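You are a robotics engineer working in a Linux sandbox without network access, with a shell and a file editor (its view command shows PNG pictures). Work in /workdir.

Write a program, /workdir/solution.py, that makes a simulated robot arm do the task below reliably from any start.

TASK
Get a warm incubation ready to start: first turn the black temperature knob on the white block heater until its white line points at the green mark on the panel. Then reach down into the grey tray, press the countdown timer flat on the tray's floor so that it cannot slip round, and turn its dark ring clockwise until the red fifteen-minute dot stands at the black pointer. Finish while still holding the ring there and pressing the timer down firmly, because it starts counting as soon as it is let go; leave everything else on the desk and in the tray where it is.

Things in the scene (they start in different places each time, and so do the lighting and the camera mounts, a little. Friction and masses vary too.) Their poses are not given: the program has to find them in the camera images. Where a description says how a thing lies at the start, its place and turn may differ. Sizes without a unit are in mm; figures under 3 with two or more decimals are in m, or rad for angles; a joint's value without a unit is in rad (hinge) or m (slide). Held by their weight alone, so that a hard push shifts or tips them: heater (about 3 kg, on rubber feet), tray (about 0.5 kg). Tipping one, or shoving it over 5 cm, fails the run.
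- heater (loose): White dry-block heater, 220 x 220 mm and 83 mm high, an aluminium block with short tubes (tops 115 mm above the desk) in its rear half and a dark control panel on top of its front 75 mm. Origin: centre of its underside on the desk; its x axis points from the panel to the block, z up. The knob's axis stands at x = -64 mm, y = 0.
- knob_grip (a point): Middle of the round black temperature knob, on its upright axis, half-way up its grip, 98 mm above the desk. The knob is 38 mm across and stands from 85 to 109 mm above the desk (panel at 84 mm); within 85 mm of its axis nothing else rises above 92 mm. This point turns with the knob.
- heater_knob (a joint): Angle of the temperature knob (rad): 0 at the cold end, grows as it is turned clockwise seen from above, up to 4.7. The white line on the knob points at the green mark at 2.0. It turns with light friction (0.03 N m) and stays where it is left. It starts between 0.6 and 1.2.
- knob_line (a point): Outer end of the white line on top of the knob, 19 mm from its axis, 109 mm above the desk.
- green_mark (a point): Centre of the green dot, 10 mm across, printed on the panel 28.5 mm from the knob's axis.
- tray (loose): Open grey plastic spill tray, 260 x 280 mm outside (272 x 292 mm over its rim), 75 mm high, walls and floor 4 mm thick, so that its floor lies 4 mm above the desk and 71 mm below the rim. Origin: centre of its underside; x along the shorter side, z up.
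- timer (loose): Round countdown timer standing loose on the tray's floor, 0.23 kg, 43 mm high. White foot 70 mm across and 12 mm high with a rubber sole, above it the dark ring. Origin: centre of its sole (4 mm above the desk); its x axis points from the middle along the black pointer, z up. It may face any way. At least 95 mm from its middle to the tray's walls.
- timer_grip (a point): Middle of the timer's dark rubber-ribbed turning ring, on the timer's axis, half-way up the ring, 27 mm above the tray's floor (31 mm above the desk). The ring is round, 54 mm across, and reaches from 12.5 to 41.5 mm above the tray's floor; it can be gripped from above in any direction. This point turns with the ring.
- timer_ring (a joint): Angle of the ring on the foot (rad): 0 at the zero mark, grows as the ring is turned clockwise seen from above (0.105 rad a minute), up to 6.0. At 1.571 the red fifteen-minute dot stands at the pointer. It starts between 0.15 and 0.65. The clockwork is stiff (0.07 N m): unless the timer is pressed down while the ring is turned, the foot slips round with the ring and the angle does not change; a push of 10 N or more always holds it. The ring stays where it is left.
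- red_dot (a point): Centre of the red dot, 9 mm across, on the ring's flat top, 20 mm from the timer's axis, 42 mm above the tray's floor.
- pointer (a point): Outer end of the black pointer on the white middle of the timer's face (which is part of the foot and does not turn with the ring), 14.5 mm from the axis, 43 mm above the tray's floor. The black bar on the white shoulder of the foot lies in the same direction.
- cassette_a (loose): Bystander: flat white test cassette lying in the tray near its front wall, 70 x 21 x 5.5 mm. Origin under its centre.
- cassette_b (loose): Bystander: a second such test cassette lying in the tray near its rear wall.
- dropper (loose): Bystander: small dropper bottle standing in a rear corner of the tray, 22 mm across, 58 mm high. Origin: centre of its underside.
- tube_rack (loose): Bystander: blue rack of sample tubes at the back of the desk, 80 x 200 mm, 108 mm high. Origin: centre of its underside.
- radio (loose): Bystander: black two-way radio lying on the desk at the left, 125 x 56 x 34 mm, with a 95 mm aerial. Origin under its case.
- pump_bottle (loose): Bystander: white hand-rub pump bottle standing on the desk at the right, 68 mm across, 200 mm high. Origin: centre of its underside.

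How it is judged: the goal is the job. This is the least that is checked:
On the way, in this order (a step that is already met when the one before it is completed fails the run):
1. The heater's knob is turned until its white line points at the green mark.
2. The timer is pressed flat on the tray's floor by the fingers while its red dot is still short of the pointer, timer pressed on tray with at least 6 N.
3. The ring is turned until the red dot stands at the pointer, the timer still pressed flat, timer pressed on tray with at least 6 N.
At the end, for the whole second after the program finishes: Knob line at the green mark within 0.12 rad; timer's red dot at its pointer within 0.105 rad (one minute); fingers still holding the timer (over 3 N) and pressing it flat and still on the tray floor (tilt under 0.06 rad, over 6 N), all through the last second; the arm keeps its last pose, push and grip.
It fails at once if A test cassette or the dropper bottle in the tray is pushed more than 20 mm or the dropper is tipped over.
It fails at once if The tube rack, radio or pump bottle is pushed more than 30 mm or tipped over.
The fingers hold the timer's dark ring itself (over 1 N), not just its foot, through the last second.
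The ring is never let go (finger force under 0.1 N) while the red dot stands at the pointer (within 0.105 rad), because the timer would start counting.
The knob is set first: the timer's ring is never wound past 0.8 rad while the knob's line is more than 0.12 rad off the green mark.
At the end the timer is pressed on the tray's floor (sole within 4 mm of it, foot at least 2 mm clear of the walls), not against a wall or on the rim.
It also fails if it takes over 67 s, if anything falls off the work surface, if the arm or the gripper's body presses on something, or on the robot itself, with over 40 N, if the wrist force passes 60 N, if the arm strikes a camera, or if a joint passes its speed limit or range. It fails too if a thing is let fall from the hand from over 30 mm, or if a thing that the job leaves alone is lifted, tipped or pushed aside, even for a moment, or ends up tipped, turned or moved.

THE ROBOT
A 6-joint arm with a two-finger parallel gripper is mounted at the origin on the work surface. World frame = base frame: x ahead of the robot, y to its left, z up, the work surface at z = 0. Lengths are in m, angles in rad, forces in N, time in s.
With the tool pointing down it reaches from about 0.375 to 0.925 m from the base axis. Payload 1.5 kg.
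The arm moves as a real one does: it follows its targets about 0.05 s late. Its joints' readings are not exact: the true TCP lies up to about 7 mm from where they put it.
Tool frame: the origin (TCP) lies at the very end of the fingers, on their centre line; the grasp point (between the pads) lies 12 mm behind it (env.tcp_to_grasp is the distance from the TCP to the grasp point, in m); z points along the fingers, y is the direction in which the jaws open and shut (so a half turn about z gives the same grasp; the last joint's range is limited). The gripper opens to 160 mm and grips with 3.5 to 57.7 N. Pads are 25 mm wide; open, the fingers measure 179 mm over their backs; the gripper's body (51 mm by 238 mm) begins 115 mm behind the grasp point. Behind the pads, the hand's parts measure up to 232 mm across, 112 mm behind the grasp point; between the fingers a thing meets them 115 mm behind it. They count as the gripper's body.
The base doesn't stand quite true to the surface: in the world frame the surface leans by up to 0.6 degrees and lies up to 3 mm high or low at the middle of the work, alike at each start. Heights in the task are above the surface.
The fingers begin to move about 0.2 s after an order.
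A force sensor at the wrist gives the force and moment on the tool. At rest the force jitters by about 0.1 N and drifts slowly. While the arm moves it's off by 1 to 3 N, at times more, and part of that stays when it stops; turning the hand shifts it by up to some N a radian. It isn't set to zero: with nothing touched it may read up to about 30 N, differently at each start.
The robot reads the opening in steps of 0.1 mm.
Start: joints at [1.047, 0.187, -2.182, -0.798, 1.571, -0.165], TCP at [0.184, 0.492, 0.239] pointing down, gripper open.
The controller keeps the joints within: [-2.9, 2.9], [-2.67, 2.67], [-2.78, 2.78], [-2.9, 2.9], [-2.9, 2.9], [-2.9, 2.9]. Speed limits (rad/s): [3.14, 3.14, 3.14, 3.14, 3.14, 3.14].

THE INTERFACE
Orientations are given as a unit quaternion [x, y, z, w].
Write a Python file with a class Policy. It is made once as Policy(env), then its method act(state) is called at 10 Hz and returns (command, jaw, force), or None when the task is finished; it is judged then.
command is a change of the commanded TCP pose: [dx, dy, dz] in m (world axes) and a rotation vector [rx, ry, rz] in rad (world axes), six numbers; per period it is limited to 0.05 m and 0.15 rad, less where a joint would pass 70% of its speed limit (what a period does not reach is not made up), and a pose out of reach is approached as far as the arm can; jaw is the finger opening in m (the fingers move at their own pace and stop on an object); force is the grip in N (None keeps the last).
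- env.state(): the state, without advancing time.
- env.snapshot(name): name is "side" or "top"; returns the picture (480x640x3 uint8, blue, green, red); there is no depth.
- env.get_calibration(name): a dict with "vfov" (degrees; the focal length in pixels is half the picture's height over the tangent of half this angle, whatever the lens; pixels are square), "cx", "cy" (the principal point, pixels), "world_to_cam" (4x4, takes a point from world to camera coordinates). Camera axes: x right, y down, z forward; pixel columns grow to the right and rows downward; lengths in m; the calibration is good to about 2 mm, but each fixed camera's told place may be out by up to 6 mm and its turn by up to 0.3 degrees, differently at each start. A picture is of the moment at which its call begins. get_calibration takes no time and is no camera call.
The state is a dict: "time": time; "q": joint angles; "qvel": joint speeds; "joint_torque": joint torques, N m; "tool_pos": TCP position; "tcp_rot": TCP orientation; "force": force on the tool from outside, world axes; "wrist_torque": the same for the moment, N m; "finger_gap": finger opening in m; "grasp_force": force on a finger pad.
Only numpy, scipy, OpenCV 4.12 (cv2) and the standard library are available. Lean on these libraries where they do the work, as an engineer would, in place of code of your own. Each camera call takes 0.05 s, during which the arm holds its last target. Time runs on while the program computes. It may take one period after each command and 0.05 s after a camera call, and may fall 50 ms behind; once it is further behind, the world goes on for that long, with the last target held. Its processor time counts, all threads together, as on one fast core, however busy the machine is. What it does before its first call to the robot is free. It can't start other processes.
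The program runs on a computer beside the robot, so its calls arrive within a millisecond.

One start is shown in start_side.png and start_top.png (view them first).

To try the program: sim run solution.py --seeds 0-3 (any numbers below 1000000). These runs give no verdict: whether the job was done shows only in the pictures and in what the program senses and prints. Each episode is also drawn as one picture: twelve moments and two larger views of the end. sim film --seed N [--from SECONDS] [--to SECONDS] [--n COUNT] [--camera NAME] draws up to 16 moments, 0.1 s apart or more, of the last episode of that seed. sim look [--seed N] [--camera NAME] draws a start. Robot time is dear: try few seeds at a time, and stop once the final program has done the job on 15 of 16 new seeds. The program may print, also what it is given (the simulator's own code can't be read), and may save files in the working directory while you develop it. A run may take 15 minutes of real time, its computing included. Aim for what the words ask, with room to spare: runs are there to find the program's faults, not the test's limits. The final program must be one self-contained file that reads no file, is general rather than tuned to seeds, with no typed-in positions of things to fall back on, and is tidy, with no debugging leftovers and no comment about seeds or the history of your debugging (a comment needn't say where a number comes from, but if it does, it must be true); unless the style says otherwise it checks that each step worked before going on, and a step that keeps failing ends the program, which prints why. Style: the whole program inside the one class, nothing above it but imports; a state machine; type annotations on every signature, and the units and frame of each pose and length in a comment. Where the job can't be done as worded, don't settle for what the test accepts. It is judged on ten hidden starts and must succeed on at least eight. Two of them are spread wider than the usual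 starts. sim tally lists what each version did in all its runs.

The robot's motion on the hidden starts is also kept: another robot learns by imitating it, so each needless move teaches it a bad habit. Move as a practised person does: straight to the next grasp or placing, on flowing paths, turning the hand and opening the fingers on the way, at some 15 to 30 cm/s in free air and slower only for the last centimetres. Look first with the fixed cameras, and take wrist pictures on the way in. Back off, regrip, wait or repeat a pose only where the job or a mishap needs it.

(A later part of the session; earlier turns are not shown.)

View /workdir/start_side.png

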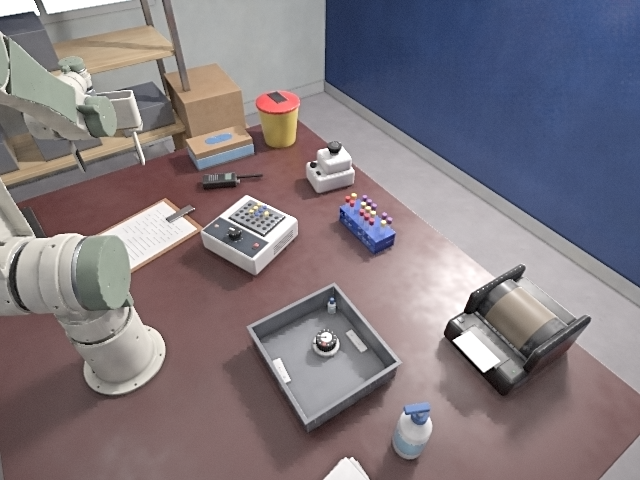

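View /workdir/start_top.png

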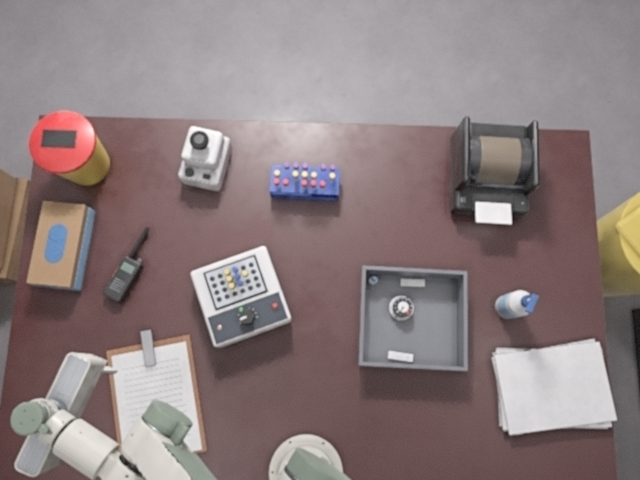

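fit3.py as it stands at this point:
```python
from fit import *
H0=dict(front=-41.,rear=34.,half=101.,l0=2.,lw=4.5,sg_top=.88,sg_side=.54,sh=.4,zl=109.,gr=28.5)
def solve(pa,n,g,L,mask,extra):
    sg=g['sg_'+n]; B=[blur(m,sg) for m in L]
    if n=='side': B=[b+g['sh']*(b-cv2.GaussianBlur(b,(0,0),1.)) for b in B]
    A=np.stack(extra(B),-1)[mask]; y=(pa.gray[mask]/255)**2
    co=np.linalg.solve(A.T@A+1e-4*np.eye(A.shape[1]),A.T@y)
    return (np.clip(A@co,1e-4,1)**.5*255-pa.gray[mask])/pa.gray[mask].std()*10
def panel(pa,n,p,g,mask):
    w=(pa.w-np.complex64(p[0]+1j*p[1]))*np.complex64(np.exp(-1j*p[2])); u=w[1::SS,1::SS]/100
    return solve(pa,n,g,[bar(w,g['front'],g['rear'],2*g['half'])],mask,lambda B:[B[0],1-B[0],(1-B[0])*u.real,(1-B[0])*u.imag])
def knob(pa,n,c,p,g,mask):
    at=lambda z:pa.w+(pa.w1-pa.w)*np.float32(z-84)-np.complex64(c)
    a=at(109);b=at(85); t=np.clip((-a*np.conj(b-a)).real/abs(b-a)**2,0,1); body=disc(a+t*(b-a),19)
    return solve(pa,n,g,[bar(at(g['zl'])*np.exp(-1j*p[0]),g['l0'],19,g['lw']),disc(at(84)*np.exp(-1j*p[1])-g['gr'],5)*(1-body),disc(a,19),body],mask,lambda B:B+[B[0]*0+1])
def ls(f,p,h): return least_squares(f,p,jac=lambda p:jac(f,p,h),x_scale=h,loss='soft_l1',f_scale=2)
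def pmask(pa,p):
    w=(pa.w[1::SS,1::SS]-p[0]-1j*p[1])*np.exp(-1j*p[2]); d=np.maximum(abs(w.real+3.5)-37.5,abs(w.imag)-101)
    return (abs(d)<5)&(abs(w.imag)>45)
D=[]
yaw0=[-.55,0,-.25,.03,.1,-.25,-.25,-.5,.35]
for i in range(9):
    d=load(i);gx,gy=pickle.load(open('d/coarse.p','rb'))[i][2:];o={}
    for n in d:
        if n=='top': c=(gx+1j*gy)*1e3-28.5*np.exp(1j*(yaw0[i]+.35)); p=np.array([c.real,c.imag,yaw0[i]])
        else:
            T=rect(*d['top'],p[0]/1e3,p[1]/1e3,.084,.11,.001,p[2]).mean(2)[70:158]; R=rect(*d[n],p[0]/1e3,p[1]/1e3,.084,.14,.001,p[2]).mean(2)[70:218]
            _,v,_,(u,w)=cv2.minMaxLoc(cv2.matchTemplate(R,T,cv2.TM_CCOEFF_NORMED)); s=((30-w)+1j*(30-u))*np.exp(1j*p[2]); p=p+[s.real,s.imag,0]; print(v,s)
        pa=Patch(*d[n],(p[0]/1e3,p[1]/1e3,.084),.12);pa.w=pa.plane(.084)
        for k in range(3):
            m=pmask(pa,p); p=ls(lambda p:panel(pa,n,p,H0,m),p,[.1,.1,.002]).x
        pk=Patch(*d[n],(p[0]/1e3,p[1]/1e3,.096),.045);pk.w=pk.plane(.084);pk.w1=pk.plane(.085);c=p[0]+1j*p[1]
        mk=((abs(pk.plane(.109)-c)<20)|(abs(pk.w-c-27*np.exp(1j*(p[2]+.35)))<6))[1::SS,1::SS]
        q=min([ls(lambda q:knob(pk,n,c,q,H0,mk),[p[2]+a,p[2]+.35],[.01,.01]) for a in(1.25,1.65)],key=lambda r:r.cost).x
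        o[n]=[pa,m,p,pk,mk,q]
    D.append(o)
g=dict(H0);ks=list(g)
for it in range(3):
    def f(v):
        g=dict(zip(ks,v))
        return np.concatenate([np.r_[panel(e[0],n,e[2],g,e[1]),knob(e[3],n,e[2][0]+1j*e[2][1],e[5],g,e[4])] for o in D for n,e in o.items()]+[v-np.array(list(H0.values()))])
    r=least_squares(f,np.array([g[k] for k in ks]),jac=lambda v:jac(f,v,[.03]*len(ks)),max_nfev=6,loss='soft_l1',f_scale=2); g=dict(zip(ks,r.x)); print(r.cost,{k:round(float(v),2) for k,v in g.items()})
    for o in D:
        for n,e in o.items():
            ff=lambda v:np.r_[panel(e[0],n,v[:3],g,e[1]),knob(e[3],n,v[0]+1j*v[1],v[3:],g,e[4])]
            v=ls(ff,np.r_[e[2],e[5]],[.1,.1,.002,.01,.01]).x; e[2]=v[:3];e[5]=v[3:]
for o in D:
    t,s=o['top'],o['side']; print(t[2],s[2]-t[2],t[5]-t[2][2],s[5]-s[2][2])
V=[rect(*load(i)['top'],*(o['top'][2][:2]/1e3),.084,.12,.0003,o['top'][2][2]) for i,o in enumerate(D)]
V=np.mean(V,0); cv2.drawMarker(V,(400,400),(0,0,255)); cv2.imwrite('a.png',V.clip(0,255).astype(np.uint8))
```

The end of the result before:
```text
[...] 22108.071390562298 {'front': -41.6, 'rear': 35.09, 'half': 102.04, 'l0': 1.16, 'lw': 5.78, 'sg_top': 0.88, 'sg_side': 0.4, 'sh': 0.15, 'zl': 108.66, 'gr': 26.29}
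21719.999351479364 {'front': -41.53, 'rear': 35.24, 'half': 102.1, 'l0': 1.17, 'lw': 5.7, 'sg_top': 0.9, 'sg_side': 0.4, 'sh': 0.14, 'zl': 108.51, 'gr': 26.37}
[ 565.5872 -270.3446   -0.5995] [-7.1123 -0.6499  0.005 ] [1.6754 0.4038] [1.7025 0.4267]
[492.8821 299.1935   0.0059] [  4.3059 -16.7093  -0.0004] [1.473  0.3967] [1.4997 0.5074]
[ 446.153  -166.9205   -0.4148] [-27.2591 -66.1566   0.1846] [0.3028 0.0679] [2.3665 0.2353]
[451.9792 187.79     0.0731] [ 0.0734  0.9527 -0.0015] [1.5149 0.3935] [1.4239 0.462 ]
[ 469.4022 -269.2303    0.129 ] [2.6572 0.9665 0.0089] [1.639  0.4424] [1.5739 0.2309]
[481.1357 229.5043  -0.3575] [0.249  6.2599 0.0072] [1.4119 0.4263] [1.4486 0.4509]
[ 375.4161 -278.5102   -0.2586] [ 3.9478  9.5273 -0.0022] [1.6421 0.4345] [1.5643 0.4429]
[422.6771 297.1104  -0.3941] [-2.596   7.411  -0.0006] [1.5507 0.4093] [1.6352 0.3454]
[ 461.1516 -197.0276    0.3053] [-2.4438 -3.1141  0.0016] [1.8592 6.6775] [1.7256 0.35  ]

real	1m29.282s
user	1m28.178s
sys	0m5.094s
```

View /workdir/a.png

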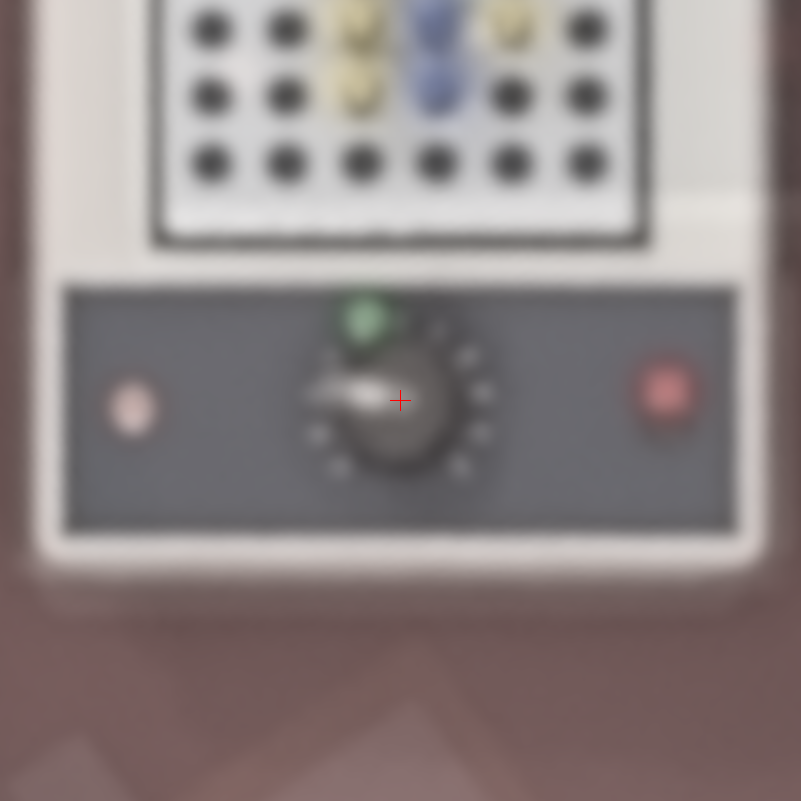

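```bash
cd /workdir; python3 - <<'E'
s=open('fit3.py').read()
s=s.replace("front=-41.,rear=34.,half=101.,l0=2.,lw=4.5","front=-39.5,rear=37.,half=102.,l0=2.,lw=5.5").replace("gr=28.5)","tr=25.5,ta=0.)")
s=s.replace("at(84)*np.exp(-1j*p[1])-g['gr'],5)*(1-body),","at(84)*np.exp(-1j*p[1])-28.5,5)*(1-body),tk*(1-body),")
s=s.replace("    return solve(pa,n,g,[bar(at","    w=at(84)*np.exp(-1j*(yaw+g['ta']/10));k=np.clip(np.round(np.angle(w)/.47),-5,5);tk=bar(w*np.exp(-.47j*k),g['tr']-2,g['tr']+2,1.5)\n    return solve(pa,n,g,[bar(at")
s=s.replace("def knob(pa,n,c,p,g,mask)","def knob(pa,n,c,p,g,mask,yaw)").replace("q,H0,mk)","q,H0,mk,p[2])").replace("e[5],g,e[4])","e[5],g,e[4],e[2][2])").replace("v[3:],g,e[4])","v[3:],g,e[4],v[2])")
s=s.replace("return least_squares(f,p,jac=lambda p:jac(f,p,h),x_scale=h,","return least_squares(f,p,jac=lambda p:jac(f,p,h),bounds=(p-40*np.array(h),p+40*np.array(h)),max_nfev=12,x_scale=h,")
s=s.replace("(abs(pk.w-c-27*np.exp(1j*(p[2]+.35)))<6)","(abs(pk.w-c)<31)").replace("w.real+3.5)-37.5","w.real+1.3)-38").replace("[-.55,0,-.25,.03,.1,-.25,-.25,-.5,.35]","[-.6,0,-.3,.07,.13,-.35,-.26,-.4,.3]")
s+='''
for o in D:
  for n,e in o.items():
    pk=e[3];u=(pk.w[1::SS,1::SS]-e[2][0]-1j*e[2][1])*np.exp(-1j*e[2][2]); ch=pk.im[...,1]-(pk.im[...,0]+pk.im[...,2])/2; ch=np.clip(ch-.3*ch.max(),0,None)*(abs(u-28*np.exp(.35j))<12); m=(ch*u).sum()/(ch.sum()+1e-9); print(n,round(abs(m),1),round(np.angle(m),3),round(ch.max()),end=' | ')
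  print()
'''
open('fit3.py','w').write(s)
E
python3 fit3.py
```

```text
0.8669679760932922 (-7.513403212253449-2.1327850735832614j)
0.8956044316291809 (4.102071999573361-17.97701324776494j)
0.8302187323570251 (-0.8391101179414961+5.77025945776862j)
0.703109860420227 (1.070606771359831-0.9240136044011897j)
0.8761727213859558 (3.1037964596940646-0.6053491032376209j)
0.821493923664093 (-0.12420729129320107+5.383732213696146j)
0.8621841669082642 (4.235635055203152+8.188980136691882j)
0.8221850395202637 (-3.0810367209625324+5.61312860391426j)
0.8710419535636902 (-1.9591856131826897-3.763189037651174j)
34483.568571490294 {'front': -39.62, 'rear': 37.16, 'half': 102.09, 'l0': 0.65, 'lw': 5.34, 'sg_top': 0.89, 'sg_side': 0.4, 'sh': 0.11, 'zl': 109.48, 'tr': 25.98, 'ta': 0.14}
34089.547363311525 {'front': -39.63, 'rear': 37.23, 'half': 102.13, 'l0': 0.6, 'lw': 5.34, 'sg_top': 0.9, 'sg_side': 0.41, 'sh': 0.16, 'zl': 109.61, 'tr': 25.94, 'ta': 0.14}
34078.16632979749 {'front': -39.61, 'rear': 37.25, 'half': 102.14, 'l0': 0.57, 'lw': 5.36, 'sg_top': 0.9, 'sg_side': 0.42, 'sh': 0.19, 'zl': 109.69, 'tr': 25.94, 'ta': 0.15}
[ 563.9561 -269.2802   -0.5996] [-7.0727 -0.6758  0.005 ] [1.5347 0.3883] [1.5651 0.3853]
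[491.0066 299.0334   0.0059] [  4.3798 -16.7966  -0.0008] [1.3351 0.3787] [1.3476 0.4155]
[ 524.3872 -236.8298   -0.3959] [-0.2645  7.2369  0.0021] [1.2205 0.3986] [1.2525 0.4263]
[450.1523 187.7467   0.0732] [ 0.0736  0.6641 -0.0014] [1.3758 0.3402] [1.2813 0.3081]
[ 467.4933 -269.429     0.129 ] [2.7592 0.9251 0.0087] [1.4909 0.4076] [ 1.4567 -0.2085]
[479.3909 230.1704  -0.3575] [0.1449 5.9961 0.0073] [1.2685 0.4047] [1.269  0.4313]
[ 373.617  -277.9926   -0.2587] [ 3.9303  9.4451 -0.0025] [1.4933 0.444 ] [1.4417 0.4128]
[421.0457 297.8045  -0.3941] [-2.8261  7.2629  0.0003] [1.4042 0.354 ] [1.419  0.3497]
[ 459.3384 -197.6022    0.3053] [-2.3331 -3.1731  0.0015] [1.7111 0.3196] [1.6149 0.3499]
top 28.6 0.363 21 | side 27.9 0.38 21 | 
top 28.5 0.363 21 | side 28.9 0.369 7 | 
top 28.8 0.362 22 | side 29.6 0.399 17 | 
top 28.9 0.355 22 | side 29.8 0.307 6 | 
top 28.3 0.357 17 | side 32.8 0.329 2 | 
top 28.6 0.357 22 | side 28.9 0.373 11 | 
top 28.0 0.354 13 | side 29.6 0.375 12 | 
top 29.1 0.358 21 | side 29.3 0.367 12 | 
top 28.4 0.339 16 | side 37.6 0.298 1 |
```

```bash
cd /workdir; python3 - <<'E'
s=open('fit3.py').read()
s=s[:s.index('g=dict(H0)')]+'''
g=dict(H0,front=-39.6,rear=37.2,half=102.1,l0=.6,lw=5.3,sh=.3,sg_side=.5)
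def line(pa,n,c,p,mask,l0=1,lw=5.3):
    a=pa.w+(pa.w1-pa.w)*25-np.complex64(c)
    return solve(pa,n,g,[bar(a*np.exp(-1j*p[0])-p[1]-1j*p[2],l0,19,lw)],mask,lambda B:B+[B[0]*0+1])
V=[]
for o in D:
  col=[]
  for n,e in o.items():
    pk=e[3];c=e[2][0]+1j*e[2][1];a=(pk.plane(.109)-c)[1::SS,1::SS]
    w=a*np.exp(-1j*e[5][0]); m=(abs(w.imag)<9)&(w.real>-6)&(w.real<22)
    r=ls(lambda p:line(pk,n,c,p,m),np.array([e[5][0],0,0]),[.01,.1,.1]); r0=ls(lambda p:line(pk,n,c,[p[0],0,0],m),np.array([e[5][0]]),[.01])
    print(n,round(e[5][0],3),r0.x,r.x,round(r.fun.std(),2),end=' | ')
    im=load(D.index(o))[n]; R=rect(*im,c.real/1e3,c.imag/1e3,.109,.033,.0003).clip(0,255).astype(np.uint8); t=r0.x[0]
    cv2.circle(R,(110,110),63,(0,0,255));cv2.line(R,(110,110),(int(110-100*np.sin(t)),int(110-100*np.cos(t))),(0,0,255)); col.append(R)
  print();V.append(np.vstack(col))
cv2.imwrite('a.png',np.hstack(V))
'''
open('fit4.py','w').write(s.replace("for o in D:\n  col","for o in D:\n  col").replace("D.index(o)","[id(x) for x in D].index(id(o))"))
E
python3 fit4.py | tail -9
```

View /workdir/a.png

```text
top 0.933 [0.9277] [ 0.8806 -0.7079  0.5094] 1.51 | side 0.972 [0.9716] [0.9351 0.3663 0.4193] 1.44 | 
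top 1.344 [1.3426] [ 1.3189 -1.0854  0.2151] 1.49 | side 1.34 [1.3428] [ 1.3624  0.3947 -0.2012] 2.68 | 
top 0.819 [0.8158] [ 0.8263  0.2529 -0.1101] 2.16 | side 0.876 [0.8714] [0.8312 0.633  0.5606] 1.74 | 
top 1.453 [1.4517] [ 1.505   0.3556 -0.6161] 1.72 | side 1.357 [1.3578] [ 1.3939  0.7218 -0.3831] 2.53 | 
top 1.623 [1.6166] [ 1.5852 -0.9531  0.3463] 2.38 | side 1.575 [1.5798] [ 1.6058  0.1711 -0.3342] 1.49 | 
top 0.919 [0.9207] [ 0.8687 -0.0287  0.6076] 1.03 | side 0.977 [0.9736] [0.8975 1.0728 0.8093] 2.76 | 
top 1.235 [1.2296] [ 1.2026 -1.3173  0.3014] 2.45 | side 1.166 [1.1637] [ 1.1828  1.1499 -0.1707] 2.26 | 
top 1.018 [1.0157] [ 1.0437  0.2084 -0.3334] 0.7 | side 1.054 [1.0522] [ 1.0521  1.3035 -0.0983] 2.92 | 
top 2.023 [2.0232] [ 1.9758 -1.5767  0.4622] 2.23 | side 1.902 [1.9032] [ 1.9588 -0.1918 -0.6531] 1.72 |
```

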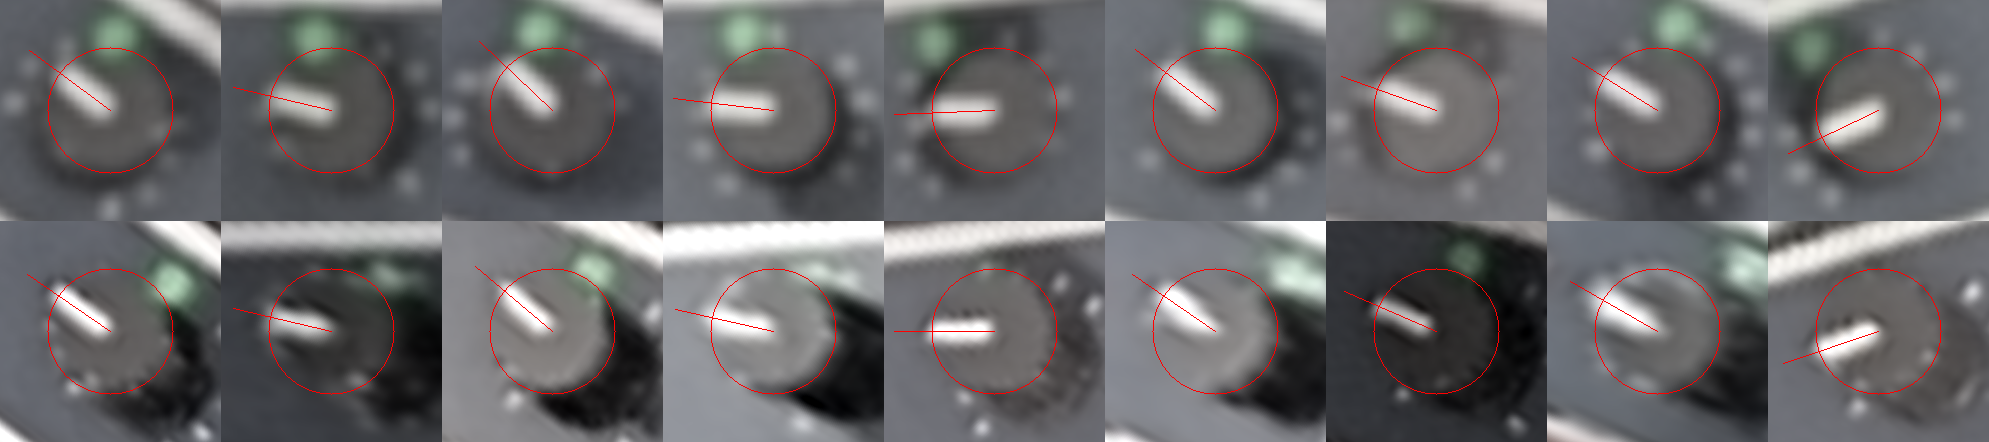

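```bash
cd /workdir; cat > solution.py <<'E'
from dataclasses import dataclass, field
from functools import partial
from typing import Any, Callable, Optional

import cv2
import numpy as np
from scipy.ndimage import maximum_filter, uniform_filter1d
from scipy.optimize import least_squares
from scipy.spatial.transform import Rotation


class Policy:
    """Sets the heater's knob, then presses the timer down and winds it to fifteen minutes.

    Units are m, rad, N and s. Poses are in the world frame unless a comment says otherwise.
    A place in plan view is the complex number x + iy; a bearing or a yaw is measured from
    world x, anticlockwise seen from above. Heights are above the desk.

    Both dials go through the same states:
        look -> reach -> grip -> (press) -> turn -> check -> release -> reach ... -> done
    """

    PERIOD = 0.1  # s

    # Heater. Lengths in m, in the heater's frame with the origin moved to the knob's axis.
    PANEL_Z = 0.0837
    PANEL_FRONT, PANEL_REAR, PANEL_WIDTH = -0.0396, 0.0372, 0.2042
    GREEN_RADIUS, GREEN_BEARING = 0.0285, 0.356  # m, rad
    KNOB_RADIUS, LINE_Z, LINE_WIDTH = 0.019, 0.1095, 0.0053

    # Timer. Radii from its axis and heights above the desk, in m.
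    FACE_RADIUS, RING_RADIUS, SHOULDER_RADIUS, DOT_RADIUS = 0.0152, 0.0264, 0.0334, 0.020
    SHOULDER_Z, RING_Z, FACE_Z, POINTER_Z = 0.016, 0.0453, 0.0457, 0.0468

    # Cameras: blur (pixels) and sharpening of each, and model samples per pixel side.
    OPTICS = {"top": (0.89, 0.0), "side": (0.52, 0.35)}
    FINE = 3

    # Motion.
    TRAVEL_Z = 0.155  # m, TCP height that clears the heater's tubes and the tray's rim
    INNER_REACH = 0.42  # m from the base axis; paths bend round this circle
    CORNER = 0.06  # m of path over which a corner is rounded
    SPEED, FINAL_SPEED, ACCELERATION = 0.28, 0.07, 0.6  # m/s, m/s, m/s^2
    TURN_RATE = 0.7  # rad/s, mean rate while turning a dial
    WRIST_LIMIT = 2.75  # rad, kept to by the last joint

    # Contact.
    BUMP = 12.0  # N, upward force that stops a descent
    PRESS = 18.0  # N, on the timer
    COMPLIANCE = 0.00006  # m per period for each N of force error
    TRIES = 3

    @dataclass
    class View:
        """One picture and its camera."""
        name: str
        image: np.ndarray  # BGR, float
        projection: np.ndarray  # 3x4, world (m) to pixels
        eye: np.ndarray  # m, camera centre, world

    @dataclass
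    class Patch:
        """Part of a picture with the line of sight of each of its fine samples."""
        camera: str
        grey: np.ndarray
        origin: np.ndarray  # m, plan place where each line of sight meets z = 0
        slope: np.ndarray  # its plan shift per m of height
        used: Optional[np.ndarray] = None  # the pixels that count in a fit

        def at(self, height: float, centre: complex) -> np.ndarray:
            """Plan places (m) of the fine samples on a level plane, relative to centre."""
            return self.origin - np.complex64(centre) + self.slope * np.float32(height)

    @dataclass
    class Dial:
        """Something to be gripped from above and turned clockwise."""
        name: str
        diameter: float  # m
        grip_z: float  # m, TCP height while gripping
        grip: float  # N
        press: float  # N, downward while turning
        centre: complex = 0j  # m, plan place of its axis
        seen: dict[str, complex] = field(default_factory=dict)  # m, the same by each camera
        mark: float = 0.0  # rad, bearing of the line or dot that turns
        goal: float = 0.0  # rad, bearing that it is to reach

    class Failure(Exception):
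        """A step that cannot be completed."""

    def __init__(self, env: Any) -> None:
        cv2.setNumThreads(1)
        self.env = env
        self.knob = self.Dial("knob", diameter=0.038, grip_z=0.094, grip=25.0, press=0.0)
        self.timer = self.Dial("timer", diameter=0.054, grip_z=0.026, grip=50.0, press=self.PRESS)
        self.dial = self.knob
        self.states: dict[str, Callable[[dict], None]] = {
            "look": self.look, "reach": self.reach, "grip": self.grip, "press": self.press,
            "turn": self.turn, "check": self.check, "release": self.release}
        self.state, self.ticks, self.tries = "look", 0, 0

        start = env.state()
        self.position = np.array(start["tool_pos"])  # m, TCP target
        self.rotation = Rotation.from_quat(start["tcp_rot"])  # TCP orientation last commanded
        self.yaw = self.bearing(self.rotation.apply([1, 0, 0]))  # rad, target for tool x
        self.jaw = float(start["finger_gap"])  # m
        self.squeeze = self.knob.grip  # N
        self.tare = np.array(start["force"])  # N, wrist reading with nothing touched
        self.plan: list = []  # what is left of the present motion, one entry a period
        self.eccentricity = 0.0  # m, dial axis along tool x from the TCP
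        self.side_eye = 0j  # m, plan place of the side camera

    # ------------------------------------------------------------------ state machine

    def act(self, state: dict) -> Optional[tuple[np.ndarray, float, float]]:
        before = self.position.copy()
        self.ticks += 1
        try:
            self.states[self.state](state)
        except self.Failure as failure:
            print(f"Stopped in state '{self.state}' at the {self.dial.name}: {failure}")
            return None
        if self.state == "done":
            print("Knob set; timer wound to fifteen minutes and held down.")
            return None
        target = Rotation.from_euler("xz", [np.pi, self.yaw])
        command = np.r_[self.position - before, (target * self.rotation.inv()).as_rotvec()]
        self.rotation = target
        return command, self.jaw, self.squeeze

    def enter(self, state: str) -> None:
        self.state, self.ticks = state, 0

    def retry(self, reason: str) -> None:
        """Counts a failed attempt and gives up when there have been too many."""
        self.tries += 1
        if self.tries >= self.TRIES:
            raise self.Failure(reason)

    def look(self, state: dict) -> None:
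        top, side = self.photograph("top"), self.photograph("side")
        self.side_eye = complex(*side.eye[:2])
        if not (self.find_knob(top, side) and self.find_timer(top, side)):
            self.retry("the knob and the timer were not both found in the pictures")
            return
        self.begin_reach(self.knob, state)

    def begin_reach(self, dial: Dial, state: dict) -> None:
        """Plans the way to a dial, such that the turn ends with the side camera looking between the fingers."""
        self.dial, self.tries, self.eccentricity = dial, 0, 0.0
        yaw = np.angle(dial.centre - self.side_eye) + self.wrap(dial.mark - dial.goal)
        yaw = min(yaw, np.angle(dial.centre) + self.WRIST_LIMIT)
        self.plan = self.route(np.array([dial.centre.real, dial.centre.imag, dial.grip_z]), yaw)
        self.enter("reach")

    def reach(self, state: dict) -> None:
        if self.position[2] > self.dial.grip_z + 0.035 or self.ticks < 5:
            self.tare = np.array(state["force"])
        elif self.load(state)[2] > self.BUMP:
            raise self.Failure("the fingers met something on the way down")
        if self.position[2] > self.knob.grip_z + 0.02:
            self.jaw = self.dial.diameter + 0.036
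        self.position, self.yaw = self.plan.pop(0)
        if not self.plan:
            self.enter("grip")

    def grip(self, state: dict) -> None:
        self.jaw, self.squeeze = 0.0, self.dial.grip
        if self.ticks <= 3:
            self.tare = np.array(state["force"])
            return
        sideways = self.yield_sideways(state)
        if self.holding(state) and abs(sideways) < 2.0:
            if self.dial.press:
                self.enter("press")
            else:
                self.begin_turn()
        elif self.ticks > 40:
            raise self.Failure("no grip")

    def press(self, state: dict) -> None:
        self.yield_sideways(state)
        if self.keep_pressing(state) > 0.85 * self.dial.press:
            self.begin_turn()
        elif self.ticks > 40:
            raise self.Failure("the timer does not bear on the tray's floor")

    def begin_turn(self) -> None:
        angle = self.wrap(self.dial.goal - self.dial.mark)
        count = max(4, int(np.ceil(abs(angle) / self.TURN_RATE / self.PERIOD)))
        weights = np.sin(np.linspace(0, np.pi, count + 2)[1:-1])
        self.plan = list(angle * weights / weights.sum())
        self.enter("turn")

    def turn(self, state: dict) -> None:
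        if not self.holding(state):
            raise self.Failure("the grip was lost")
        step = self.plan.pop(0)
        sideways = self.yield_sideways(state)
        self.keep_pressing(state)
        across = (sideways * np.exp(-1j * self.yaw)).imag
        self.eccentricity -= 0.3 * self.COMPLIANCE * across * step / (step ** 2 + 0.03 ** 2)
        shift = self.eccentricity * (np.exp(1j * self.yaw) - np.exp(1j * (self.yaw + step)))
        self.position = self.position + [shift.real, shift.imag, 0.0]
        self.yaw += step
        self.dial.mark += step
        if not self.plan:
            self.enter("check")

    def check(self, state: dict) -> None:
        self.yield_sideways(state)
        self.keep_pressing(state)
        if self.ticks < 3:
            return
        side = self.photograph("side")
        self.enter("release" if self.dial is self.knob else "done")

    def release(self, state: dict) -> None:
        self.jaw = self.dial.diameter + 0.036
        if state["finger_gap"] > self.dial.diameter + 0.008:
            axis = complex(*state["tool_pos"][:2]) + self.eccentricity * np.exp(1j * self.yaw)
            self.timer.centre += 0.6 * (axis - self.knob.centre)
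            self.begin_reach(self.timer, state)
        elif self.ticks > 20:
            raise self.Failure("the fingers did not open")

    # ------------------------------------------------------------------ motion and touch

    def route(self, end: np.ndarray, yaw: float) -> list[tuple[np.ndarray, float]]:
        """TCP places (m) and yaws, one a period: up if need be, across, and down to end."""
        start = self.position
        across = np.linspace([*start[:2], max(start[2], self.TRAVEL_Z)], [*end[:2], self.TRAVEL_Z], 200)
        radius = np.hypot(across[:, 0], across[:, 1])
        inner = min(self.INNER_REACH, radius[0], radius[-1])
        across[:, :2] *= np.maximum(1.0, inner / radius)[:, None]
        corners = np.vstack([start, across, end])
        along = np.r_[0, np.cumsum(np.linalg.norm(np.diff(corners, axis=0), axis=1))]
        spacing = 0.001  # m
        marks = np.arange(-self.CORNER / 2, along[-1] + self.CORNER / 2 + spacing, spacing)
        path = uniform_filter1d(self.resample(marks, along, corners), int(self.CORNER / spacing) | 1,
                                axis=0, mode="nearest")
        steps = np.linalg.norm(np.diff(path, axis=0), axis=1)
        along = np.r_[0, np.cumsum(steps)]
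        done = along[:-1] + steps / 2
        left = along[-1] - done
        speed = np.minimum.reduce([
            np.full_like(done, self.SPEED), np.sqrt(2 * self.ACCELERATION * done),
            np.sqrt(self.FINAL_SPEED ** 2 + 2 * self.ACCELERATION * np.maximum(left - 0.025, 0)),
            np.sqrt(self.ACCELERATION * np.maximum(left, 0))])
        times = np.r_[0, np.cumsum(steps / np.maximum(speed, 1e-3))]
        ticks = np.linspace(0, times[-1], int(np.ceil(times[-1] / self.PERIOD)) + 1)[1:]
        turned = np.clip(ticks / (times[-1] - 0.4), 0, 1)
        yaws = self.yaw + (yaw - self.yaw) * (1 - np.cos(np.pi * turned)) / 2
        return list(zip(self.resample(ticks, times, path), yaws))

    def load(self, state: dict) -> np.ndarray:
        """Contact force on the tool (N, world)."""
        return np.asarray(state["force"]) - self.tare

    def holding(self, state: dict) -> bool:
        return (abs(state["finger_gap"] - self.dial.diameter) < 0.005
                and state["grasp_force"] > 0.5 * self.dial.grip)

    def yield_sideways(self, state: dict) -> complex:
        """Lets the hand follow the level contact force, which it returns (N, world)."""
        force = self.load(state)
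        self.position = self.position + self.COMPLIANCE * np.r_[force[:2], 0.0]
        return complex(*force[:2])

    def keep_pressing(self, state: dict) -> float:
        """Steers the downward push (N), which it returns, towards the dial's."""
        push = self.load(state)[2]
        self.position = self.position + [0.0, 0.0, self.COMPLIANCE * (push - self.dial.press)]
        return push

    # ------------------------------------------------------------------ finding the dials

    def find_knob(self, top: View, side: View) -> bool:
        """Finds the knob's axis, line and green mark."""
        guess = self.spot_panel(top)
        if guess is None:
            return False
        centre, yaw, good = self.fit_panel(top, *guess)
        if not good:
            return False
        seen = {"top": centre}
        guess = self.match(top, side, centre, self.PANEL_Z, (0.045, 0.108), yaw)
        place, side_yaw, good = self.fit_panel(side, guess, yaw)
        if good and abs(side_yaw - yaw) < 0.03:
            seen["side"] = place

        patch, places = self.rectify(top, centre + self.GREEN_RADIUS * np.exp(1j * (yaw + self.GREEN_BEARING)),
                                     self.PANEL_Z, (0.01, 0.01), 0.001)
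        green = patch[..., 1] - (patch[..., 0] + patch[..., 2]) / 2
        goal = np.angle(np.average(places, weights=np.maximum(green - 0.3 * green.max(), 1e-6)) - centre)

        readings = [self.read_line(view, seen[view.name], goal + 1.1) for view in (top, side) if view.name in seen]
        mark, spread = self.fuse(readings)
        self.knob.seen, self.knob.mark, self.knob.goal = seen, mark, goal
        self.knob.centre = self.triangulate(seen, (top, side), self.PANEL_Z)
        return 0.6 < mark - goal < 1.6 and spread < 0.1

    def spot_panel(self, top: View) -> Optional[tuple[complex, float]]:
        """Rough knob axis (m) and heater yaw: a green speck on a dark panel with a white border."""
        desk, places = self.rectify(top, 0.6 + 0j, self.PANEL_Z, (0.4, 0.6), 0.002)
        green = cv2.GaussianBlur(desk[..., 1] - np.maximum(desk[..., 0], desk[..., 2]), (0, 0), 1.0)
        shade = np.log(self.grey(top.image) + 5.0)
        # Sample points (m) in the heater's frame, from the knob's axis.
        wide = 1j * np.array([-0.09, -0.065, -0.04, 0.04, 0.065, 0.09])
        ends = np.array([-0.025, 0.0, 0.025]) + np.array([[1j], [-1j]]) * (self.PANEL_WIDTH / 2 + 0.004)
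        border = np.r_[self.PANEL_FRONT - 0.004 + wide, self.PANEL_REAR + 0.005 + wide, ends.ravel()]
        inside = np.r_[self.PANEL_FRONT + 0.006 + wide, self.PANEL_REAR - 0.006 + wide]
        yaws = np.arange(-np.pi, np.pi, 0.02)
        turns = np.exp(1j * yaws)[:, None]
        best, found = 0.25, None
        for speck in self.peaks(green, places, 8):
            axes = speck - self.GREEN_RADIUS * np.exp(1j * self.GREEN_BEARING) * turns
            light = self.sample(shade, top, axes + border * turns, self.PANEL_Z)
            dark = self.sample(shade, top, axes + inside * turns, self.PANEL_Z)
            contrast = np.percentile(light, 25, axis=1) - np.percentile(dark, 75, axis=1)
            k = int(np.argmax(contrast))
            if contrast[k] > best:
                best, found = contrast[k], (complex(axes[k, 0]), float(yaws[k]))
        return found

    def fit_panel(self, view: View, centre: complex, yaw: float) -> tuple[complex, float, bool]:
        """Knob axis (m) and heater yaw from the panel's outline, and whether the fit is good."""
        patch = self.cut(view, centre, self.PANEL_Z, 0.115)
        pose, misfit = np.array([centre.real, centre.imag, yaw]), 1.0
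        for _ in range(2):
            local = self.coarse(patch.at(self.PANEL_Z, complex(*pose[:2]))) * np.exp(-1j * pose[2])
            outside = np.maximum.reduce([self.PANEL_FRONT - local.real, local.real - self.PANEL_REAR,
                                         abs(local.imag) - self.PANEL_WIDTH / 2])
            patch.used = (abs(outside) < 0.005) & (abs(local.imag) > 0.045)
            pose, _, misfit = self.fit(self.draw_panel, patch, pose, [1e-4, 1e-4, 0.002])
        return complex(*pose[:2]), float(pose[2]), misfit < 0.5

    def read_line(self, view: View, centre: complex, near: float) -> tuple[float, float]:
        """Bearing of the knob's line and its uncertainty (rad); it is sought around near."""
        patch = self.cut(view, centre, self.LINE_Z, 0.024)
        bearings = near + np.arange(-0.8, 0.81, 0.05)
        rays = centre + np.exp(1j * bearings)[:, None] * np.linspace(0.006, 0.015, 6)
        bearing = bearings[np.argmax(self.sample(self.grey(view.image), view, rays, self.LINE_Z).mean(axis=1))]
        local = self.coarse(patch.at(self.LINE_Z, centre)) * np.exp(-1j * bearing)
        patch.used = (abs(local.imag) < 0.009) & (abs(local.real - 0.007) < 0.013)
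        pose, spread, _ = self.fit(self.draw_line, patch, np.array([centre.real, centre.imag, bearing]),
                                   [1e-4, 1e-4, 0.01], tether=0.0003)
        return float(pose[2]), float(spread[2])

    def find_timer(self, top: View, side: View) -> bool:
        """Finds the timer's axis, red dot and pointer."""
        centre, dot = self.spot_timer(top)
        centre, dots, pointers = self.read_timer(top, centre, dot, dot - 1.17, shoulder=True)
        if dots[1] > 0.1:
            return False
        seen = {"top": centre}
        guess = self.match(top, side, centre, self.FACE_Z, (0.02, 0.02), 0.0)
        place, side_dots, side_pointers = self.read_timer(side, guess, dots[0], pointers[0], shoulder=False)
        if abs(side_dots[0] - dots[0]) < 0.15:
            seen["side"] = place
            dots, pointers = self.fuse([dots, side_dots]), self.fuse([pointers, side_pointers])
        self.timer.seen, self.timer.mark, self.timer.goal = seen, dots[0], pointers[0]
        self.timer.centre = self.triangulate(seen, (top, side), self.FACE_Z)
        return 0.75 < dots[0] - pointers[0] < 1.6 and pointers[1] < 0.1

    def spot_timer(self, top: View) -> tuple[complex, float]:
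        """Rough timer axis (m) and red dot bearing: a white disc in a dark ring that has one red spot."""
        pitch = 0.002  # m per pixel
        desk, places = self.rectify(top, 0.6 + 0j, self.FACE_Z, (0.4, 0.6), pitch)
        disc = np.hypot(*np.mgrid[-10:11, -10:11]) * pitch < self.FACE_RADIUS
        template = cv2.GaussianBlur(disc.astype(np.float32), (0, 0), 1.2)
        score = cv2.matchTemplate(self.grey(desk), template, cv2.TM_CCOEFF_NORMED)
        centres = self.peaks(score, places[10:-10, 10:-10], 8)
        bearings = np.linspace(-np.pi, np.pi, 120, endpoint=False)
        circles = centres[:, None] + self.DOT_RADIUS * np.exp(1j * bearings)
        red = self.sample(top.image[..., 2] - top.image[..., :2].max(axis=2), top, circles, self.FACE_Z)
        grey = self.grey(top.image)
        contrast = (np.median(self.sample(grey, top, (circles + centres[:, None]) / 2, self.FACE_Z), axis=1)
                    - np.percentile(self.sample(grey, top, circles, self.FACE_Z), 75, axis=1))
        spot = red.max(axis=1) - np.percentile(abs(red), 70, axis=1)
        k = int(np.argmax(np.maximum(spot, 0) * contrast))
        return complex(centres[k]), float(bearings[np.argmax(red[k])])

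    def read_timer(self, view: View, centre: complex, dot: float, pointer: float,
                   shoulder: bool) -> tuple[complex, tuple[float, float], tuple[float, float]]:
        """Timer axis (m), and bearing with uncertainty (rad) of its red dot and of its pointer."""
        patch = self.cut(view, centre, self.FACE_Z, 0.044 if shoulder else 0.03)
        pose = np.array([centre.real, centre.imag, dot, pointer])
        for _ in range(2):
            centre = complex(*pose[:2])
            patch.used = abs(self.coarse(patch.at(self.RING_Z, centre))) < 0.025
            if shoulder:
                patch.used |= abs(self.coarse(patch.at(self.SHOULDER_Z, centre))) < self.SHOULDER_RADIUS
            pose, spread, _ = self.fit(partial(self.draw_timer, shoulder=shoulder), patch, pose,
                                       [1e-4, 1e-4, 0.01, 0.01])
        return complex(*pose[:2]), (pose[2], spread[2]), (pose[3], spread[3])

    # ------------------------------------------------------------------ picture models
    # Each returns layers at pixel resolution; fit() finds how bright each layer is.

    def draw_panel(self, patch: Patch, pose: np.ndarray) -> list[np.ndarray]:
        """pose: knob axis x, y (m) and heater yaw."""
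        local = patch.at(self.PANEL_Z, complex(*pose[:2])) * self.unturn(pose[2])
        panel = self.expose(patch, self.bar(local, self.PANEL_FRONT, self.PANEL_REAR, self.PANEL_WIDTH))
        shading = (1 - panel) * self.coarse(local) / self.PANEL_WIDTH
        return [panel, 1 - panel, shading.real, shading.imag]

    def draw_line(self, patch: Patch, pose: np.ndarray) -> list[np.ndarray]:
        """pose: knob axis x, y (m) and the line's bearing."""
        local = patch.at(self.LINE_Z, complex(*pose[:2])) * self.unturn(pose[2])
        line = self.expose(patch, self.bar(local, 0.0006, self.KNOB_RADIUS, self.LINE_WIDTH))
        return [line, np.ones_like(line)]

    def draw_timer(self, patch: Patch, pose: np.ndarray, shoulder: bool) -> list[np.ndarray]:
        """pose: timer axis x, y (m), bearing of the red dot, bearing of the pointer."""
        centre = complex(*pose[:2])
        ring = patch.at(self.RING_Z, centre) * self.unturn(pose[2])  # m, x towards the red dot
        sector = np.round(np.angle(ring) / (np.pi / 6))  # five-minute ticks; zero is the long one
        ticks = self.bar(ring * self.unturn(sector * (np.pi / 6)),
                         np.where(sector == -3, np.float32(0.0173), np.float32(0.022)), 0.0247, 0.0015)
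        face = self.disc(patch.at(self.FACE_Z, centre), self.FACE_RADIUS)
        hand = patch.at(self.POINTER_Z, centre) * self.unturn(pose[3])
        hub = self.disc(hand, 0.0015)
        top = self.disc(ring, self.RING_RADIUS)
        layers = [self.expose(patch, layer) for layer in (
            top, face, ticks * (sector != 0), self.disc(ring - self.DOT_RADIUS, 0.0045), hub,
            self.bar(hand, 0.0, 0.0145, 0.002) * (1 - hub))]
        rest = 1 - layers[0]
        around = np.exp(1j * np.angle(self.coarse(patch.at(self.SHOULDER_Z if shoulder else self.RING_Z, centre))))
        if shoulder:
            low = patch.at(self.SHOULDER_Z, centre)
            rise = np.clip(-(low / patch.slope).real, 0, self.RING_Z - self.SHOULDER_Z)
            body = self.disc(low + rise * patch.slope, self.RING_RADIUS)
            white = self.expose(patch, self.disc(low, self.SHOULDER_RADIUS) * (1 - body))
            wall = self.expose(patch, body - top)
            stripe = self.expose(patch, self.bar(low * self.unturn(pose[3]), 0.02, 0.035, 0.0045) * (1 - body))
            layers += [stripe, wall] + self.shaded(white, around, 4)
            rest = rest - white - wall
        return layers + self.shaded(rest, around, 2)

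    @staticmethod
    def shaded(layer: np.ndarray, around: np.ndarray, order: int) -> list[np.ndarray]:
        """A layer whose brightness may vary smoothly round an axis."""
        waves = [layer * around ** k for k in range(1, order + 1)]
        return [layer] + [wave.real for wave in waves] + [wave.imag for wave in waves]

    @staticmethod
    def inside(depth: np.ndarray) -> np.ndarray:
        """Coverage of a sample that lies depth (m) inside an edge."""
        return np.clip(0.5 + depth * 1000, 0, 1)

    def disc(self, local: np.ndarray, radius: float) -> np.ndarray:
        return self.inside(radius - abs(local))

    def bar(self, local: np.ndarray, start: float | np.ndarray, end: float, width: float) -> np.ndarray:
        """A rectangle along the local x axis (m)."""
        return (self.inside(np.minimum(local.real - start, end - local.real))
                * self.inside(width / 2 - abs(local.imag)))

    def expose(self, patch: Patch, layer: np.ndarray) -> np.ndarray:
        """A fine layer as the camera would record it."""
        blur, sharpening = self.OPTICS[patch.camera]
        pixels = self.coarse(cv2.GaussianBlur(layer, (13, 13), blur * self.FINE))
        return pixels + sharpening * (pixels - cv2.GaussianBlur(pixels, (5, 5), 1.0))

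    def coarse(self, fine: np.ndarray) -> np.ndarray:
        return fine[self.FINE // 2::self.FINE, self.FINE // 2::self.FINE]

    def fit(self, draw: Callable, patch: Patch, start: np.ndarray, steps: list[float],
            tether: float = np.inf) -> tuple[np.ndarray, np.ndarray, float]:
        """Fits a model: its pose, the pose's uncertainty, and the misfit as a share of the contrast.

        steps is a small change of each pose value; tether (m) is how well x and y are known already.
        """
        grey = patch.grey[patch.used]
        light = grey.astype(float) ** 2
        noise = 0.2 * grey.std() + 0.5

        def residual(change: np.ndarray) -> np.ndarray:
            offset = (change - 100) * steps
            layers = np.stack([layer[patch.used] for layer in draw(patch, start + offset)], axis=1).astype(float)
            levels = np.linalg.solve(layers.T @ layers + 1e-4 * np.eye(layers.shape[1]), layers.T @ light)
            drawn = np.sqrt(np.clip(layers @ levels, 1, 255 ** 2))
            return np.r_[(drawn - grey) / noise, offset[:2] / tether]

        result = least_squares(residual, np.full(len(start), 100.0), bounds=(55, 145), diff_step=0.01,
                               loss="soft_l1", ftol=2e-3, max_nfev=8)
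        information = result.jac.T @ result.jac + 1e-6 * np.eye(len(start))
        spread = np.sqrt(np.diag(np.linalg.inv(information))) * steps * result.fun.std()
        return start + (result.x - 100) * steps, spread, 0.2 * float(result.fun.std())

    # ------------------------------------------------------------------ camera geometry

    def photograph(self, name: str) -> View:
        calibration = self.env.get_calibration(name)
        image = self.env.snapshot(name).astype(np.float32)
        focal = image.shape[0] / 2 / np.tan(np.radians(calibration["vfov"]) / 2)
        lens = np.array([[focal, 0, calibration["cx"]], [0, focal, calibration["cy"]], [0, 0, 1]])
        world_to_cam = np.asarray(calibration["world_to_cam"])
        return self.View(name, image, lens @ world_to_cam[:3], np.linalg.inv(world_to_cam)[:3, 3])

    @staticmethod
    def homography(view: View, height: float) -> np.ndarray:
        """From plan places (m) on a level plane to pixels."""
        return np.c_[view.projection[:, :2], view.projection[:, 2:] @ [height, 1.0]]

    def project(self, view: View, places: np.ndarray, height: float) -> np.ndarray:
        """Pixels of a 2-D array of plan places (m)."""
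        points = np.dstack([places.real, places.imag]).astype(np.float32)
        return cv2.perspectiveTransform(points, self.homography(view, height))

    def sample(self, image: np.ndarray, view: View, places: np.ndarray, height: float) -> np.ndarray:
        return cv2.remap(image, self.project(view, places, height), None, cv2.INTER_LINEAR)

    def rectify(self, view: View, centre: complex, height: float, half: tuple[float, float],
                pitch: float, yaw: float = 0.0) -> tuple[np.ndarray, np.ndarray]:
        """Plan picture of a level rectangle (half sizes and pitch in m) and the place of each pixel."""
        x, y = (np.arange(-round(size / pitch), round(size / pitch) + 1) * pitch for size in half)
        places = centre + (x[:, None] + 1j * y) * np.exp(1j * yaw)
        return self.sample(view.image, view, places, height), places

    def cut(self, view: View, centre: complex, height: float, radius: float) -> Patch:
        """The pixels that show a level disc (m)."""
        outline = self.project(view, centre + radius * np.exp(1j * np.arange(0, 6.3, 0.3))[None], height)[0]
        limit = np.array(view.image.shape[1::-1])
        low = np.clip(outline.min(axis=0).astype(int) - 2, 0, limit - 8)
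        high = np.clip(outline.max(axis=0).astype(int) + 4, low + 8, limit)
        pixels = np.dstack(np.meshgrid(*(
            a + (np.arange((b - a) * self.FINE) - self.FINE // 2) / self.FINE for a, b in zip(low, high))))
        origin = cv2.perspectiveTransform(pixels, np.linalg.inv(self.homography(view, 0.0))) @ [1, 1j]
        slope = (complex(*view.eye[:2]) - origin) / view.eye[2]
        grey = self.grey(view.image[low[1]:high[1], low[0]:high[0]])
        return self.Patch(view.name, grey, origin.astype(np.complex64), slope.astype(np.complex64))

    def match(self, top: View, side: View, centre: complex, height: float,
              half: tuple[float, float], yaw: float) -> complex:
        """Where (m) the side camera puts a level rectangle that the top camera puts at centre."""
        margin = 30  # pixels of 1 mm
        template, _ = self.rectify(top, centre, height, half, 0.001, yaw)
        window, _ = self.rectify(side, centre, height, (half[0] + margin / 1000, half[1] + margin / 1000), 0.001, yaw)
        column, row = cv2.minMaxLoc(cv2.matchTemplate(self.grey(window), self.grey(template), cv2.TM_CCOEFF_NORMED))[3]
        return centre + complex(row - margin, column - margin) / 1000 * np.exp(1j * yaw)

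    @staticmethod
    def triangulate(seen: dict[str, complex], views: tuple[View, ...], height: float) -> complex:
        """The plan place (m) at a known height that lies nearest to the cameras' lines of sight."""
        weight, moment = np.zeros((2, 2)), np.zeros(2)
        for view in views:
            if view.name in seen:
                place = np.array([seen[view.name].real, seen[view.name].imag])
                ray = np.r_[place, height] - view.eye
                across = np.eye(2) - np.outer(ray[:2], ray[:2]) / (ray @ ray)
                weight, moment = weight + across, moment + across @ place
        return complex(*np.linalg.solve(weight, moment))

    # ------------------------------------------------------------------ small helpers

    @staticmethod
    def grey(image: np.ndarray) -> np.ndarray:
        return cv2.cvtColor(image, cv2.COLOR_BGR2GRAY)

    @staticmethod
    def peaks(score: np.ndarray, places: np.ndarray, count: int) -> np.ndarray:
        """Places of the highest local maxima."""
        summit = score == maximum_filter(score, 15)
        return places[summit][np.argsort(-score[summit])[:count]]

    @staticmethod
    def fuse(readings: list[tuple[float, float]]) -> tuple[float, float]:
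        """Weighted mean and uncertainty of bearings (rad), none being trusted to under 0.02 rad."""
        values, spreads = np.array(readings).T
        weights = 1 / (spreads ** 2 + 0.02 ** 2)
        return float(np.average(values, weights=weights)), float(weights.sum() ** -0.5)

    @staticmethod
    def resample(wanted: np.ndarray, known: np.ndarray, points: np.ndarray) -> np.ndarray:
        return np.column_stack([np.interp(wanted, known, column) for column in points.T])

    @staticmethod
    def unturn(angle: float | np.ndarray) -> np.ndarray:
        """Factor that takes plan places into a frame turned by angle (rad)."""
        return np.exp(-1j * np.float32(angle)).astype(np.complex64)

    @staticmethod
    def bearing(vector: np.ndarray) -> float:
        return float(np.arctan2(vector[1], vector[0]))

    @staticmethod
    def wrap(angle: float) -> float:
        return float(np.angle(np.exp(1j * angle)))
E
cat > off.py <<'E'
import pickle,time,sys,glob,numpy as np
np.set_printoptions(precision=4,suppress=True,linewidth=170)
from solution import Policy
class Env:
    def __init__(s,d): s.d=d;s.k=0
    def state(s): return s.d['state']
    def snapshot(s,n): return s.d[n][0][s.k%len(s.d[n][0])]
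    def get_calibration(s,n): return s.d[n][1]
class P(Policy):
    def read_line(s,*a,**k):
        r=super().read_line(*a,**k);print('   line',a[0].name,np.array(r));return r
    def read_timer(s,*a,**k):
        r=super().read_timer(*a,**k);print('   timer',a[0].name,np.round(r[0],4),np.array(r[1:]).ravel());return r
    def fit_panel(s,*a,**k):
        r=super().fit_panel(*a,**k);print('   panel',a[0].name,np.round(r[0],4),round(r[1],3),r[2]);return r
if __name__=='__main__':
  for f in sorted(glob.glob('d/s*.pkl')):
    p=P(Env(pickle.load(open(f,'rb'))));t=time.process_time();p.act(p.env.state())
    print(f,p.state,round(time.process_time()-t,2),[(np.round(d.centre,4).item(),round(float(d.mark-d.goal),3)) for d in(p.knob,p.timer)],len(p.plan))
E
python3 off.py
```

```text
   panel top (0.5642-0.2693j) -0.6 True
   panel side (0.5571-0.2698j) -0.595 True
   line top [0.8968 0.0133]
   line side [0.9381 0.0112]
   timer top (0.5267+0.222j) [-0.0099  0.005  -0.9186  0.0135]
   timer side (0.5183+0.2214j) [ 0.004   0.0093 -0.9678  0.0906]
d/s0.pkl reach 0.94 [((0.5609-0.2691j), 1.159), ((0.5228+0.2223j), 0.918)] 41
   panel top (0.4911+0.2994j) 0.006 True
   panel side (0.4955+0.2827j) 0.005 True
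   line top [1.3267 0.0163]
   line side [1.3673 0.0323]
   timer top (0.5999-0.3128j) [1.8284 0.0056 0.6478 0.0089]
   timer side (0.6042-0.3271j) [1.8322 0.0062 0.6139 0.0212]
d/s1.pkl reach 0.83 [((0.4943+0.2936j), 0.98), ((0.6027-0.3198j), 1.195)] 24
   panel top (0.5245-0.2369j) -0.396 True
   panel side (0.5243-0.2297j) -0.394 True
   line top [0.8138 0.0165]
   line side [0.84   0.0151]
   timer top (0.5048+0.1487j) [-2.2678  0.0096 -3.42    0.0092]
   timer side (0.5038+0.1573j) [-2.2769  0.0295 -3.3162  0.1164]
d/s2.pkl reach 0.68 [((0.524-0.2336j), 0.862), ((0.5038+0.1519j), 1.146)] 39
   panel top (0.4501+0.1877j) 0.073 True
   panel side (0.4503+0.1886j) 0.071 False
   line top [1.4882 0.0111]
   timer top (0.4954-0.2988j) [1.7678 0.0063 0.5713 0.0089]
   timer side (0.4968-0.2926j) [1.7792 0.0078 0.5733 0.0247]
d/s3.pkl reach 0.75 [((0.4501+0.1877j), 1.06), ((0.4957-0.296j), 1.201)] 25
   panel top (0.4676-0.2694j) 0.129 True
   panel side (0.4704-0.2685j) 0.138 True
   line top [1.5888 0.021 ]
   line side [1.6009 0.0116]
   timer top (0.5938+0.0938j) [1.5165 0.0058 0.3417 0.0182]
   timer side (0.5944+0.0965j) [1.4938 0.0094 0.29   0.0304]
d/s4.pkl reach 1.36 [((0.4689-0.2691j), 1.112), ((0.5939+0.0948j), 1.183)] 40
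   panel top (0.4794+0.2301j) -0.357 True
   panel side (0.4797+0.2364j) -0.35 True
   line top [0.8809 0.009 ]
   line side [0.9215 0.047 ]
   timer top (0.4622-0.0856j) [-1.942   0.0063 -3.2274  0.0074]
   timer side (0.4645-0.081j) [-1.9311  0.0085 -3.1717  0.0481]
d/s5.pkl reach 1.13 [((0.4792+0.2322j), 0.885), ((0.463-0.0838j), 1.283)] 25
   panel top (0.3737-0.278j) -0.259 True
   panel side (0.3775-0.2685j) -0.261 True
   line top [1.2061 0.0238]
   line side [1.1727 0.0172]
   timer top (0.5234+0.212j) [ 0.8881  0.0069 -0.2789  0.0119]
   timer side (0.5308+0.2219j) [ 0.8647  0.0105 -0.5289  0.0532]
d/s6.pkl reach 1.03 [((0.3752-0.2738j), 1.091), ((0.5262+0.2149j), 1.192)] 41
   panel top (0.4211+0.2978j) -0.394 True
   panel side (0.4184+0.3054j) -0.393 True
   line top [1.0306 0.0067]
   line side [1.0391 0.0464]
   timer top (0.5727-0.2399j) [-0.5037  0.0079 -1.7417  0.0166]
   timer side (0.5709-0.2321j) [-0.502   0.0089 -1.7435  0.0275]
d/s7.pkl reach 0.93 [((0.4193+0.3004j), 1.066), ((0.5714-0.2363j), 1.239)] 21
   panel top (0.4594-0.1975j) 0.305 True
   panel side (0.4571-0.2005j) 0.307 True
   line top [1.9836 0.0173]
   line side [1.9533 0.0175]
   timer top (0.4996+0.0969j) [ 0.7795  0.0077 -0.4311  0.0181]
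   timer side (0.4968+0.0921j) [ 0.7916  0.0093 -0.3684  0.0568]
d/s8.pkl reach 1.05 [((0.4584-0.1987j), 1.328), ((0.4986+0.0953j), 1.206)] 38
```

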